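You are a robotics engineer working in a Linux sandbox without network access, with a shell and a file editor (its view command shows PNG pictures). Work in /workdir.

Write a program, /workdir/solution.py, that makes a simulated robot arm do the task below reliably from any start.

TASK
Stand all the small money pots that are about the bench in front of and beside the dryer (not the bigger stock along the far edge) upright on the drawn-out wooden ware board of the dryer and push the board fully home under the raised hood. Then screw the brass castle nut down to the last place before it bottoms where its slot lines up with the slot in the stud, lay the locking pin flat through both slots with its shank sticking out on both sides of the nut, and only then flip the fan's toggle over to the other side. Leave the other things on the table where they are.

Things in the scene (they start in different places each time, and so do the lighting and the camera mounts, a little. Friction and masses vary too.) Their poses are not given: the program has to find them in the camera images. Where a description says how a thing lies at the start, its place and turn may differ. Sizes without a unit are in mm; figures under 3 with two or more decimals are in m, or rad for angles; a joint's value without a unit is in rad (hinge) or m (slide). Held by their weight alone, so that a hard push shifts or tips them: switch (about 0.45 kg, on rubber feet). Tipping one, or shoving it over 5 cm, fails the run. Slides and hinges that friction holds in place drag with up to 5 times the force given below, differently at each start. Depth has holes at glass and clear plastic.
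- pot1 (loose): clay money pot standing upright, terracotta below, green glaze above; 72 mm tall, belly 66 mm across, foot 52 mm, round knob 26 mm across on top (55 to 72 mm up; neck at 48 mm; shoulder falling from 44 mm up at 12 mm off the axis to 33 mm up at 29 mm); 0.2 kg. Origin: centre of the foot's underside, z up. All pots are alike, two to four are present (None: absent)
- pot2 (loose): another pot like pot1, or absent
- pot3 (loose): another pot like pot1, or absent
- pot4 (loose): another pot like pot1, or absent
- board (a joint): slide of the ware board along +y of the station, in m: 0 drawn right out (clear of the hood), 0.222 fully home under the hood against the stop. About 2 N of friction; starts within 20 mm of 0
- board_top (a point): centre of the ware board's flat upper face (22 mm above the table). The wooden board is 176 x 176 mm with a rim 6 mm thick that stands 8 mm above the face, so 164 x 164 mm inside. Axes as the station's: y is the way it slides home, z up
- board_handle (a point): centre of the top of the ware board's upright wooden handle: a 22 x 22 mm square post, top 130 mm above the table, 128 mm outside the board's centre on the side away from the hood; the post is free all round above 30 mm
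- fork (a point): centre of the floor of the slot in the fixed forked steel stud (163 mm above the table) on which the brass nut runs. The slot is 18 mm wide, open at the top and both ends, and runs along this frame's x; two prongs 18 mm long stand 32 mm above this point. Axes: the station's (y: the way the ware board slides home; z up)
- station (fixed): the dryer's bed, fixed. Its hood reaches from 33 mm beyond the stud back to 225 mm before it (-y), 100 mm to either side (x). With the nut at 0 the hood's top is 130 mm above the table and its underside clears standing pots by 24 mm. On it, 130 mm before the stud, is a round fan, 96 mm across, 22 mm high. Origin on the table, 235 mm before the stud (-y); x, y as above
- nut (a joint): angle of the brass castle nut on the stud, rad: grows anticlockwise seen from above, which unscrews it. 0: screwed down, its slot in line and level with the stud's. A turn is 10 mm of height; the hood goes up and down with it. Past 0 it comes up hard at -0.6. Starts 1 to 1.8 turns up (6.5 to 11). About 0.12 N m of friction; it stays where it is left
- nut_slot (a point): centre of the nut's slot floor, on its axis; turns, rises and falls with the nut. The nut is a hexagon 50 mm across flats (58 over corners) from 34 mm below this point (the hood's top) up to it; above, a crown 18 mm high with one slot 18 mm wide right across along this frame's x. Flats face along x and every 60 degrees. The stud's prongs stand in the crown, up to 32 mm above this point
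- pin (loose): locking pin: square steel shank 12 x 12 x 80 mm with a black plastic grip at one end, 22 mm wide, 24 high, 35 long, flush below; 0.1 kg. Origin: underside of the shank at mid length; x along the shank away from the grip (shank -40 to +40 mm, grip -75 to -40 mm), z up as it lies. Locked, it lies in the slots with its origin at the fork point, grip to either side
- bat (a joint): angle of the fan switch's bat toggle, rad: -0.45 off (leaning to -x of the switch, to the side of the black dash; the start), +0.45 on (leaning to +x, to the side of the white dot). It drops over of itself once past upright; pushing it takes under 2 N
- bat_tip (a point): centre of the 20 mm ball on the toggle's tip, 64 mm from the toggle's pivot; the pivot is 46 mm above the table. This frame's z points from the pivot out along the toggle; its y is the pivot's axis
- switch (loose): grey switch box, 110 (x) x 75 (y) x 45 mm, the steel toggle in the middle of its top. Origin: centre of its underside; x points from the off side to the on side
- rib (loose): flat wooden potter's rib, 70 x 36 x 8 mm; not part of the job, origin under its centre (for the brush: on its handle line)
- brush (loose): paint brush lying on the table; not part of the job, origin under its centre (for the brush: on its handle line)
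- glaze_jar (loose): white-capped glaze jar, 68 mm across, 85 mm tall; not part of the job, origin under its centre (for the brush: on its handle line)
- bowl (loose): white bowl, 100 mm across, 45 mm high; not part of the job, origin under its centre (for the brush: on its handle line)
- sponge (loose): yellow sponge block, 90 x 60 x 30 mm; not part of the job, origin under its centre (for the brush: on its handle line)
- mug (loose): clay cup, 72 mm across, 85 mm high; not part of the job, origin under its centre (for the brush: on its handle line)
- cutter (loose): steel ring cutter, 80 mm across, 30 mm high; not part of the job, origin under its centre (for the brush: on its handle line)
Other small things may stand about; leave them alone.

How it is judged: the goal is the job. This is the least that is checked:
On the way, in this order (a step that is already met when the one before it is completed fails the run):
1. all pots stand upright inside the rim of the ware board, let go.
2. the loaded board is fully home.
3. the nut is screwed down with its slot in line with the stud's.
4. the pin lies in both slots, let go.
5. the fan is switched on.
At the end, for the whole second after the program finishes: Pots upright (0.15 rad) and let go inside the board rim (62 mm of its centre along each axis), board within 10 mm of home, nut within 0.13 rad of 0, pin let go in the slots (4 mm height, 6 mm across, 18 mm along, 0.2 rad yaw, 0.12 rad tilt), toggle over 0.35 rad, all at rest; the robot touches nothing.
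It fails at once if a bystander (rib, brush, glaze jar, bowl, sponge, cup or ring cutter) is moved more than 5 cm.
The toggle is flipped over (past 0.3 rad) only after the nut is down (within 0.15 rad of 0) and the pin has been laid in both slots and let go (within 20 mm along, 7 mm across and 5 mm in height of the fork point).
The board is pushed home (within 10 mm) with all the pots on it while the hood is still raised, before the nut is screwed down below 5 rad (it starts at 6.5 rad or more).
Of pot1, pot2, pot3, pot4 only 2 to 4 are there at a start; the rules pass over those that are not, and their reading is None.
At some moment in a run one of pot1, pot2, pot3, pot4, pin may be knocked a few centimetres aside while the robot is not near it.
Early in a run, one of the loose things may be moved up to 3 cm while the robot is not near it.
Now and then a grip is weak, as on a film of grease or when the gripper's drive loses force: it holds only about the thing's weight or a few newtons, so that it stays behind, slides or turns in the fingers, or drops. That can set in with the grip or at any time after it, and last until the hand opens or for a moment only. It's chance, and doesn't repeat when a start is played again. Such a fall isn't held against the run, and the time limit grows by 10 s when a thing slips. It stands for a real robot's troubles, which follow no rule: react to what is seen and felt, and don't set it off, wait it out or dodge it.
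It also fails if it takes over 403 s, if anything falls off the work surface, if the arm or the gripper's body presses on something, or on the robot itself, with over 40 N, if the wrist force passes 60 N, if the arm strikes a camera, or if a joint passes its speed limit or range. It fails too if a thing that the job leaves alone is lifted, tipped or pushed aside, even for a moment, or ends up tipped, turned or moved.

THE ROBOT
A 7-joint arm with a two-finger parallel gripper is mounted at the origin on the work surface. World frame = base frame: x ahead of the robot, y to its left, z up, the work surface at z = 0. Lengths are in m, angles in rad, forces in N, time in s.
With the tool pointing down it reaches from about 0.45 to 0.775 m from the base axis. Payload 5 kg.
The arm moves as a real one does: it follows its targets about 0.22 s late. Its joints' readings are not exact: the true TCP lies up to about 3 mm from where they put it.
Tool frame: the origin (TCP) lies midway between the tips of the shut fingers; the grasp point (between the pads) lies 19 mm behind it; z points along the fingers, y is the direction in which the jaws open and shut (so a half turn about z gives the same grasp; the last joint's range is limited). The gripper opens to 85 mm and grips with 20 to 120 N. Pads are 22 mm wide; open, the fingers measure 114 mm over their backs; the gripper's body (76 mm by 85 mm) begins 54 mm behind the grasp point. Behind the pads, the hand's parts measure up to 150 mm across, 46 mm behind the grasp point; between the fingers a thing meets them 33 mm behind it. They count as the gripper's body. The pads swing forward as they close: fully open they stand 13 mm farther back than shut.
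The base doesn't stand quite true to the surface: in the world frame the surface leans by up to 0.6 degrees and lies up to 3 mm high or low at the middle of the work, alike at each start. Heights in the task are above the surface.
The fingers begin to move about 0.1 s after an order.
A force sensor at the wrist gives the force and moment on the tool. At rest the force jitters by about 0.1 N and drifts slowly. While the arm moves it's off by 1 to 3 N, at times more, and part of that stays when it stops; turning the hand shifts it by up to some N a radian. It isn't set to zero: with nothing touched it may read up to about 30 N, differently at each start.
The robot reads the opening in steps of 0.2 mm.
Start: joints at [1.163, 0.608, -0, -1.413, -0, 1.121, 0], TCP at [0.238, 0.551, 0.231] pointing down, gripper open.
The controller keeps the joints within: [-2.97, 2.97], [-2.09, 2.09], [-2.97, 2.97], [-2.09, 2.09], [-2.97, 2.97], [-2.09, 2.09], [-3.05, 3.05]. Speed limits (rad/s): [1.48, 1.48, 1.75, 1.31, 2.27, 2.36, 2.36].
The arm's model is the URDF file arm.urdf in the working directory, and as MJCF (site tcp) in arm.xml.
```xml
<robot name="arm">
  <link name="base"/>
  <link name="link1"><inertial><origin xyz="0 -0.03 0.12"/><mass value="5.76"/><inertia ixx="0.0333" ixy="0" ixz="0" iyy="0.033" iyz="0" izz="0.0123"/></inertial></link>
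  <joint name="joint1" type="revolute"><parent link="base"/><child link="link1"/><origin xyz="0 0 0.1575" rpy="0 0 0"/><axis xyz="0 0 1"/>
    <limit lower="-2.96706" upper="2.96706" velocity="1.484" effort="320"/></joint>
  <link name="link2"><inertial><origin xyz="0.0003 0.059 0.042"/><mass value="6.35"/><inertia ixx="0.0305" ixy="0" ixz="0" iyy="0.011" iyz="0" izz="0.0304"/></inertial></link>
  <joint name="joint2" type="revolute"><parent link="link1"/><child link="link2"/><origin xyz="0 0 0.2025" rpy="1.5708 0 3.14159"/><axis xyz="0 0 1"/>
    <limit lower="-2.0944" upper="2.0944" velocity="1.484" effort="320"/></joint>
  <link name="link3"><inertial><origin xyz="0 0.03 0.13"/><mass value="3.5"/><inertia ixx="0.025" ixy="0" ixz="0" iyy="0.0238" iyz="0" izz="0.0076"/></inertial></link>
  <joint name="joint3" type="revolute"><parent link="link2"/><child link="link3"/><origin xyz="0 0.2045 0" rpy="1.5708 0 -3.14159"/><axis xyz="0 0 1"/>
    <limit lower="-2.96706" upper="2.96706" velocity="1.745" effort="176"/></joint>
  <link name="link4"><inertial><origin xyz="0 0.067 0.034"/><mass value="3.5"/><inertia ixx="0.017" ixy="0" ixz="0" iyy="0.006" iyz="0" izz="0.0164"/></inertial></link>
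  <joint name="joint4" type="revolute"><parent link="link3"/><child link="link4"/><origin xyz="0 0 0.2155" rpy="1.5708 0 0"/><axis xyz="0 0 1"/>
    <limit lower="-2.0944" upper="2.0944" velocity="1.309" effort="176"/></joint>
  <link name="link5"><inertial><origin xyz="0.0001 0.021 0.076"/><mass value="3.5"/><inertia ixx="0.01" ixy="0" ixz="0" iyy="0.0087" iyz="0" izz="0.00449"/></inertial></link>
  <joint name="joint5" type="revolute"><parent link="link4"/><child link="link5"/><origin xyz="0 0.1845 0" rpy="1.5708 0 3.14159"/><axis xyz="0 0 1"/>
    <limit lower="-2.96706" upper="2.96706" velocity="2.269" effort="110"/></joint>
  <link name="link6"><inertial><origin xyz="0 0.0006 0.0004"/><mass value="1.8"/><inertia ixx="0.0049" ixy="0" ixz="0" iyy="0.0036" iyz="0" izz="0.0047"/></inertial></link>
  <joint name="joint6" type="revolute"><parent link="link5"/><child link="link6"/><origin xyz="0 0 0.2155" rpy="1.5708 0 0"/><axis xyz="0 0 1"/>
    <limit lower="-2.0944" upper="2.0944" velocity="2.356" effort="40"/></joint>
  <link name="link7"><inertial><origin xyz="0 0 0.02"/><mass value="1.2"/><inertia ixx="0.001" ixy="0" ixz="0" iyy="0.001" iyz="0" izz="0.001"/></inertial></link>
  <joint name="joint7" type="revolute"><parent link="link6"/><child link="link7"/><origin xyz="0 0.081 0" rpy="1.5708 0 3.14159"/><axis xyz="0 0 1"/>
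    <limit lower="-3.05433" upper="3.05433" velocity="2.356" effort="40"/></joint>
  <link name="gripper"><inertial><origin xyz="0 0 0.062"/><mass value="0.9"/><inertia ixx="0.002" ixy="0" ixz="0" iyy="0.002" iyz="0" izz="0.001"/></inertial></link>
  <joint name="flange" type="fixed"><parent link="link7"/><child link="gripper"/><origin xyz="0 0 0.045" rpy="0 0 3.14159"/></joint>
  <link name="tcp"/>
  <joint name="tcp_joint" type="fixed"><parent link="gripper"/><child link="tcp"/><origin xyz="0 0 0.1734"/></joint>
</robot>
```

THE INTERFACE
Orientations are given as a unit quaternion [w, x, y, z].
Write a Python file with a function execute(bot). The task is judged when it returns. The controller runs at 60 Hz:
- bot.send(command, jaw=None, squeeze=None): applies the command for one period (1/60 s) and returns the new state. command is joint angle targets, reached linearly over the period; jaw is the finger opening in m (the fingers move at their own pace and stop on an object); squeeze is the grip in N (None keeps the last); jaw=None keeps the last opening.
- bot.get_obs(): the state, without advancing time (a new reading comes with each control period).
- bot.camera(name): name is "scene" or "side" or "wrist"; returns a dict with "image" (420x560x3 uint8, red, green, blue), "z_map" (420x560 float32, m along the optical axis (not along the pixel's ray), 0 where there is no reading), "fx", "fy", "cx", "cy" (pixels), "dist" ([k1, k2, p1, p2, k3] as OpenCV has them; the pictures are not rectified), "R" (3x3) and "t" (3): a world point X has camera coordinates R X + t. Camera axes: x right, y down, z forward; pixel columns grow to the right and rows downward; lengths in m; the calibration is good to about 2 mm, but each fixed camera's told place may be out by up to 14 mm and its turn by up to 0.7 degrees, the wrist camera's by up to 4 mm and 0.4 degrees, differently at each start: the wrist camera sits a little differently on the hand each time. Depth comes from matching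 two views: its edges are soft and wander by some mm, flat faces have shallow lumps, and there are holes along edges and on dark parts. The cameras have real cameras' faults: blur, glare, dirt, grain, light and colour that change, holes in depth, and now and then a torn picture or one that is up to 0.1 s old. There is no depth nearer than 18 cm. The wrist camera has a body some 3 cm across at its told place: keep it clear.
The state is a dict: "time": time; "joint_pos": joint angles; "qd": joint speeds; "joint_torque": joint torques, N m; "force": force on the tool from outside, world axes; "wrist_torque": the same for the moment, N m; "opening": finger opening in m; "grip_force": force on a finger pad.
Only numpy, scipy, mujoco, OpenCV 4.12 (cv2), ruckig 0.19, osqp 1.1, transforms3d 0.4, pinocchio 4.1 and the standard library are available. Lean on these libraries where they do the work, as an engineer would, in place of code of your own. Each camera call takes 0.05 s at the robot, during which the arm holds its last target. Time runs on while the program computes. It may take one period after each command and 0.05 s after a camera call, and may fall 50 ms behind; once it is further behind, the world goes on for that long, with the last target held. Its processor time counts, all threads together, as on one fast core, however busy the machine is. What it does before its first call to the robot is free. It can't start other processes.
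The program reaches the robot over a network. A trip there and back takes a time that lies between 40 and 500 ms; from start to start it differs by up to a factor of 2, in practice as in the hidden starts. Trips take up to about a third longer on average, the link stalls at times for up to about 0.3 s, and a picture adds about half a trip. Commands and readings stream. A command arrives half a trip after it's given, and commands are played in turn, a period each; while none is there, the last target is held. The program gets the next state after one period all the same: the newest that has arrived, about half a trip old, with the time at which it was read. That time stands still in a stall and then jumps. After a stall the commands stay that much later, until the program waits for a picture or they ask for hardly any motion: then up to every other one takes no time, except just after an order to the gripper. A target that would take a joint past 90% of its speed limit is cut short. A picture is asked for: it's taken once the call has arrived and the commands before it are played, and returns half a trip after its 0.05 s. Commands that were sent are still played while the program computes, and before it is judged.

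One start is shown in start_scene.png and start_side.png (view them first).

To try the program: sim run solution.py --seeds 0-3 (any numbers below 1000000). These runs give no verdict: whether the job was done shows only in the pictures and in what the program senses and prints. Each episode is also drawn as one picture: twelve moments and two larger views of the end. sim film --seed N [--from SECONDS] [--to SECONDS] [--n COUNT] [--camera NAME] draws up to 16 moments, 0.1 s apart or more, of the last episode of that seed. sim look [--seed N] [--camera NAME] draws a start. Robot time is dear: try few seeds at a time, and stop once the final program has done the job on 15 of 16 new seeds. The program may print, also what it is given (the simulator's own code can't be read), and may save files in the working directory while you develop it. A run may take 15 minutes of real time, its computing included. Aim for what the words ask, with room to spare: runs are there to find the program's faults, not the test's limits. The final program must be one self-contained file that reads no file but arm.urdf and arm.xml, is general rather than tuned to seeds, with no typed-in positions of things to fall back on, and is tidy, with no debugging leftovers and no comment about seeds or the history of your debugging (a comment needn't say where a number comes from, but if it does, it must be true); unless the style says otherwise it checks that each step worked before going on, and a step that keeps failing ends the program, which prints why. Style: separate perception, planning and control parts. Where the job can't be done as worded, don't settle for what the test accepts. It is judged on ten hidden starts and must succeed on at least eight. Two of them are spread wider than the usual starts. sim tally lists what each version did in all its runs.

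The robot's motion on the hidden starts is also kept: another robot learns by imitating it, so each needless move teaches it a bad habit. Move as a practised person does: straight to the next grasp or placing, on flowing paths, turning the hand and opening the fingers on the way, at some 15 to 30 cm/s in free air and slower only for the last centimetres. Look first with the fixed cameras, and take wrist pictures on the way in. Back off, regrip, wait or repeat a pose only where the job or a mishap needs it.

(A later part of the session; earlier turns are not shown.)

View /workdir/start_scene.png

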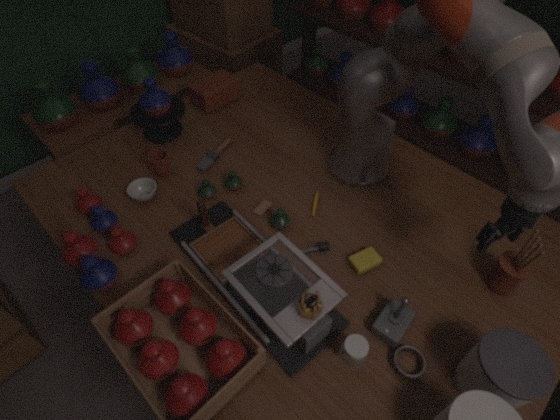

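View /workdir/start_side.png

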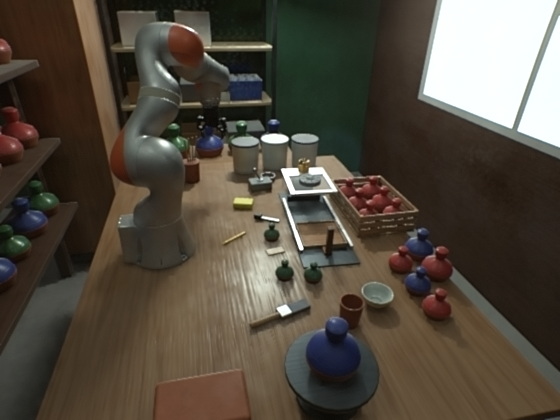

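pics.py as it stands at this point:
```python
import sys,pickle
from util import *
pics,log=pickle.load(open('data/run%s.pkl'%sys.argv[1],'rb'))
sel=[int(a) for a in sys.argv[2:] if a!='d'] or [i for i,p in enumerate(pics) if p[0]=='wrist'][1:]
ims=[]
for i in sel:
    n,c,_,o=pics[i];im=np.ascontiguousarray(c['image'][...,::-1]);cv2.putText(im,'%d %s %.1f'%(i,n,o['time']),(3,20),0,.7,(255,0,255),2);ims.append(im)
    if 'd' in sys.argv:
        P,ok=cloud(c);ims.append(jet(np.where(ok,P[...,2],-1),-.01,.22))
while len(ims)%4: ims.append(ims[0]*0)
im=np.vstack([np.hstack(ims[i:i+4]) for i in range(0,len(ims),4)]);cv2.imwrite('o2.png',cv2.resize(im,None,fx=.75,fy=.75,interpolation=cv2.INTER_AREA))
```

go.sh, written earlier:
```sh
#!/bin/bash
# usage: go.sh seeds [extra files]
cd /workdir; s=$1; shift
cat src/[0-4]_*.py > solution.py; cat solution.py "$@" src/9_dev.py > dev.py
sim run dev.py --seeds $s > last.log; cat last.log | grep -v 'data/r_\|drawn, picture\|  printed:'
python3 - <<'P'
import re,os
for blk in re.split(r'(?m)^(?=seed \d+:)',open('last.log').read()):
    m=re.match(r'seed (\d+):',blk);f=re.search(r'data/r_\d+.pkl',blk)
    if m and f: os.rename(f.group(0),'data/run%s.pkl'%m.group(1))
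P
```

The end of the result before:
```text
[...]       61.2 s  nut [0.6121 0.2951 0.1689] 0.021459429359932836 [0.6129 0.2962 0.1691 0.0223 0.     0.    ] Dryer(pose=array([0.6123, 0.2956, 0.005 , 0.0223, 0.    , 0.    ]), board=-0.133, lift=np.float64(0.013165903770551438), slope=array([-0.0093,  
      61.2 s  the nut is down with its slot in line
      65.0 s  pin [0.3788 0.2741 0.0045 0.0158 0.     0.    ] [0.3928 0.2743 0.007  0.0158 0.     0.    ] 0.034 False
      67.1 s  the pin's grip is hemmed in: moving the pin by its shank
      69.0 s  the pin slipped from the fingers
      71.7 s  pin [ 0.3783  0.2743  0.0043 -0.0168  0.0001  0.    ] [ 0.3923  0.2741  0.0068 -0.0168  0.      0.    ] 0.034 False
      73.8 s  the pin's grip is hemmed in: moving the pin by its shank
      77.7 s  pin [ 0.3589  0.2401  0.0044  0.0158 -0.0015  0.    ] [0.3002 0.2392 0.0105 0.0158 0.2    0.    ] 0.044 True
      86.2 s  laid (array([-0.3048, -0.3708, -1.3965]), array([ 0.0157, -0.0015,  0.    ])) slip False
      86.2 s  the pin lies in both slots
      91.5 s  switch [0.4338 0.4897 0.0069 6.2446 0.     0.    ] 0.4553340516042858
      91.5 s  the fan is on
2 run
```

```bash
cd /workdir; python3 pics.py 3 11 12 13 14 15 16 17 18; python3 plot.py 3 60 93; ./go.sh 5-8 inj_pot.py | cut -c1-200 | grep -v ' nut \[\|stroke'
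```

View /workdir/o2.png

```text
seed 5: ran (38.83 s, 1.64 s of it while the program computed)
  peaks (forces smoothed over 0.04 s; joint_speed as a share of its limit): {'wrist_N': 7.52, 'joint_speed': 0.61}
       0.0 s  found the dryer and 3 pots
       inject at [ 0.5192 -0.1492  0.106 ]
      12.7 s  the pot slipped from the fingers
      20.1 s  set a pot on the board
       inject at [ 0.3661 -0.3397  0.0948]
      26.7 s  the pot slipped from the fingers
      32.9 s  set a pot on the board
      36.8 s  a pot has fallen over: standing it up [ 0.5759 -0.1511  0.0589  0.0114  1.9013  0.    ]
    Stopped: a pot has fallen over where the hand cannot stand it up.
seed 6: ran (94.57 s, 4.13 s of it while the program computed)
  peaks (forces smoothed over 0.04 s; joint_speed as a share of its limit): {'wrist_N': 24.3, 'joint_speed': 0.68}
       0.0 s  found the dryer and 3 pots
       inject at [ 0.5828 -0.0831  0.1091]
      10.8 s  the pot slipped from the fingers
      18.2 s  set a pot on the board
       inject at [ 0.5207 -0.3493  0.1005]
      25.0 s  the pot slipped from the fingers
      31.5 s  set a pot on the board
      32.9 s  3 pots stand on the board
      40.5 s  the board is home 0.0003
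      57.3 s  the nut is down with its slot in line
      59.7 s  pin [0.344  0.3142 0.0041 0.224  0.     0.    ] [0.2875 0.3013 0.0088 0.224  0.06   0.    ] 0.044 True
       inject at [0.3963 0.2722 0.1693]
      64.2 s  the pin slipped from the fingers
      74.3 s  pin [ 0.4793  0.2739  0.0161  0.6301 -0.0319  1.5708] [ 0.4409  0.2311  0.0084  0.6301 -0.2     0.    ] 0.046 True
      76.7 s  the pin has fallen over: rolling it upright
      78.5 s  the pin slipped from the fingers
      82.1 s  pin [0.4847 0.2674 0.0224 0.6505 0.0392 3.1416] [ 0.4395  0.233   0.0069  0.6505 -0.2     0.    ] 0.044 True
      84.5 s  the pin has fallen over: rolling it upright
       inject at [0.4395 0.233  0.0598]
      86.7 s  the pin slipped from the fingers
      90.6 s  pin [ 0.4769  0.2738  0.0161  0.5057 -0.0304  1.5708] [ 0.4335  0.236   0.0085  0.5057 -0.2     0.    ] 0.046 True
      93.1 s  the pin has fallen over: rolling it upright
    Stopped: there is no room to roll the pin upright.
seed 7: stopped at 11.55 s: the force at the wrist passed 60 N (11.55 s, 0.78 s of it while the program computed)
  peaks (forces smoothed over 0.04 s; joint_speed as a share of its limit): {'wrist_N': 64.95, 'joint_speed': 0.61}
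       0.0 s  found the dryer and 4 pots
       inject at [ 0.6228 -0.1578  0.1059]
seed 8: ran (68.14 s, 7.53 s of it while the program computed)
  peaks (forces smoothed over 0.04 s; joint_speed as a share of its limit): {'wrist_N': 6.58, 'joint_speed': 0.67}
       0.0 s  found the dryer and 4 pots
       inject at [ 0.5107 -0.0963  0.1018]
      11.1 s  the pot slipped from the fingers
      17.1 s  set a pot on the board
       inject at [ 0.5274 -0.1701  0.1019]
      23.2 s  the pot slipped from the fingers
      28.3 s  a pot has fallen over: standing it up [ 0.536  -0.1674  0.0365  0.4569  1.1753  0.    ]
      28.3 s  [ 0.5831 -0.1443  0.0544  0.4569  0.75    0.    ] [ 0.4563 -0.1554  0.0597  0.9805 -0.4253 -0.    ] [ 0.4542 -0.1585  0.0044  0.9805  0.      0.    ]
      39.3 s  set a pot on the board
       inject at [ 0.574  -0.3046  0.1014]
      46.0 s  the pot slipped from the fingers
    Stopped: the pots keep failing to end up on the board.
4 run
```

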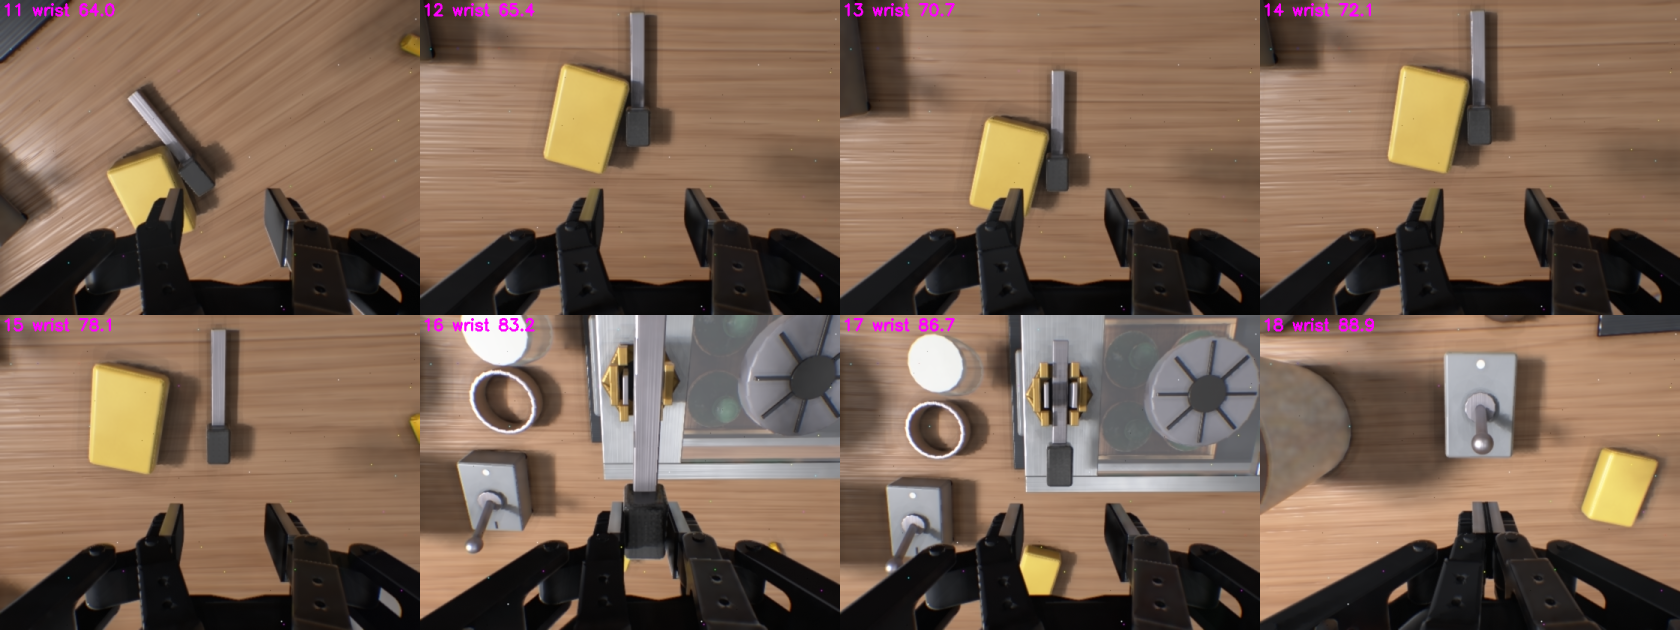

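```bash
cd /workdir; python3 - <<'E'
import pickle
for s in(5,6,7,8):
    pics,log=pickle.load(open('data/run%d.pkl'%s,'rb'));print(s,[(i,p[0][0],round(p[3]['time'],1)) for i,p in enumerate(pics)])
E
python3 pics.py 5 4 5 6 7 8 9 10 11; cp o2.png a.png; python3 pics.py 8 5 6 7 8 9 10 11 12 13 14 15 16; cp o2.png b.png; python3 pics.py 6 14 15 16 17 18 19 20 21 22 23 24 25;  python3 plot.py 7 8 12; sim film --seed 7 --from 10 --to 11.6 --n 8 --camera wrist
```

View /workdir/a.png

View /workdir/b.png

View /workdir/o2.png

View /workdir/o.png

```text
5 [(0, 's', 0.3), (1, 's', 0.7), (2, 'w', 1.2), (3, 'w', 5.8), (4, 'w', 8.2), (5, 'w', 15.5), (6, 'w', 22.9), (7, 'w', 28.7), (8, 'w', 34.8), (9, 'w', 36.4), (10, 'w', 37.2)]
6 [(0, 's', 0.2), (1, 's', 0.5), (2, 'w', 0.8), (3, 'w', 4.9), (4, 'w', 6.8), (5, 'w', 13.6), (6, 'w', 21.1), (7, 'w', 26.7), (8, 'w', 27.3), (9, 'w', 33.2), (10, 's', 33.5), (11, 's', 33.8), (12, 'w', 42.8), (13, 'w', 57.6), (14, 'w', 60.0), (15, 'w', 66.0), (16, 'w', 66.5), (17, 'w', 68.2), (18, 'w', 68.8), (19, 's', 69.2), (20, 'w', 70.7), (21, 'w', 72.5), (22, 'w', 73.0), (23, 'w', 74.6), (24, 'w', 80.4), (25, 'w', 80.8), (26, 'w', 82.4), (27, 'w', 88.8), (28, 'w', 89.3), (29, 'w', 90.8)]
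7 [(0, 's', 0.3), (1, 's', 0.8), (2, 'w', 1.2), (3, 'w', 5.6), (4, 'w', 7.6)]
8 [(0, 's', 0.2), (1, 's', 0.6), (2, 'w', 1.0), (3, 'w', 5.3), (4, 'w', 7.3), (5, 'w', 12.9), (6, 'w', 19.4), (7, 'w', 25.0), (8, 'w', 25.7), (9, 'w', 26.5), (10, 'w', 27.2), (11, 'w', 27.9), (12, 'w', 28.6), (13, 'w', 35.2), (14, 'w', 42.1), (15, 'w', 47.6), (16, 'w', 48.3), (17, 'w', 50.4), (18, 'w', 51.1), (19, 'w', 51.9), (20, 'w', 52.6), (21, 'w', 53.4), (22, 'w', 54.1), (23, 'w', 55.0), (24, 'w', 55.7), (25, 'w', 56.5), (26, 'w', 57.2), (27, 'w', 58.1), (28, 'w', 58.8), (29, 'w', 59.6), (30, 'w', 60.3), (31, 'w', 61.1), (32, 'w', 61.8), (33, 'w', 62.7), (34, 'w', 63.4), (35, 'w', 64.3), (36, 'w', 65.0), (37, 'w', 65.8), (38, 'w', 66.6)]
picture: /workdir/pics/part_1_7.png
Traceback (most recent call last):
  File "/workdir/pics.py", line 7, in <module>
    n,c,_,o=pics[i];im=np.ascontiguousarray(c['image'][...,::-1]);cv2.putText(im,'%d %s %.1f'%(i,n,o['time']),(3,20),0,.7,(255,0,255),2);ims.append(im)
            ~~~~^^^
IndexError: list index out of range
```

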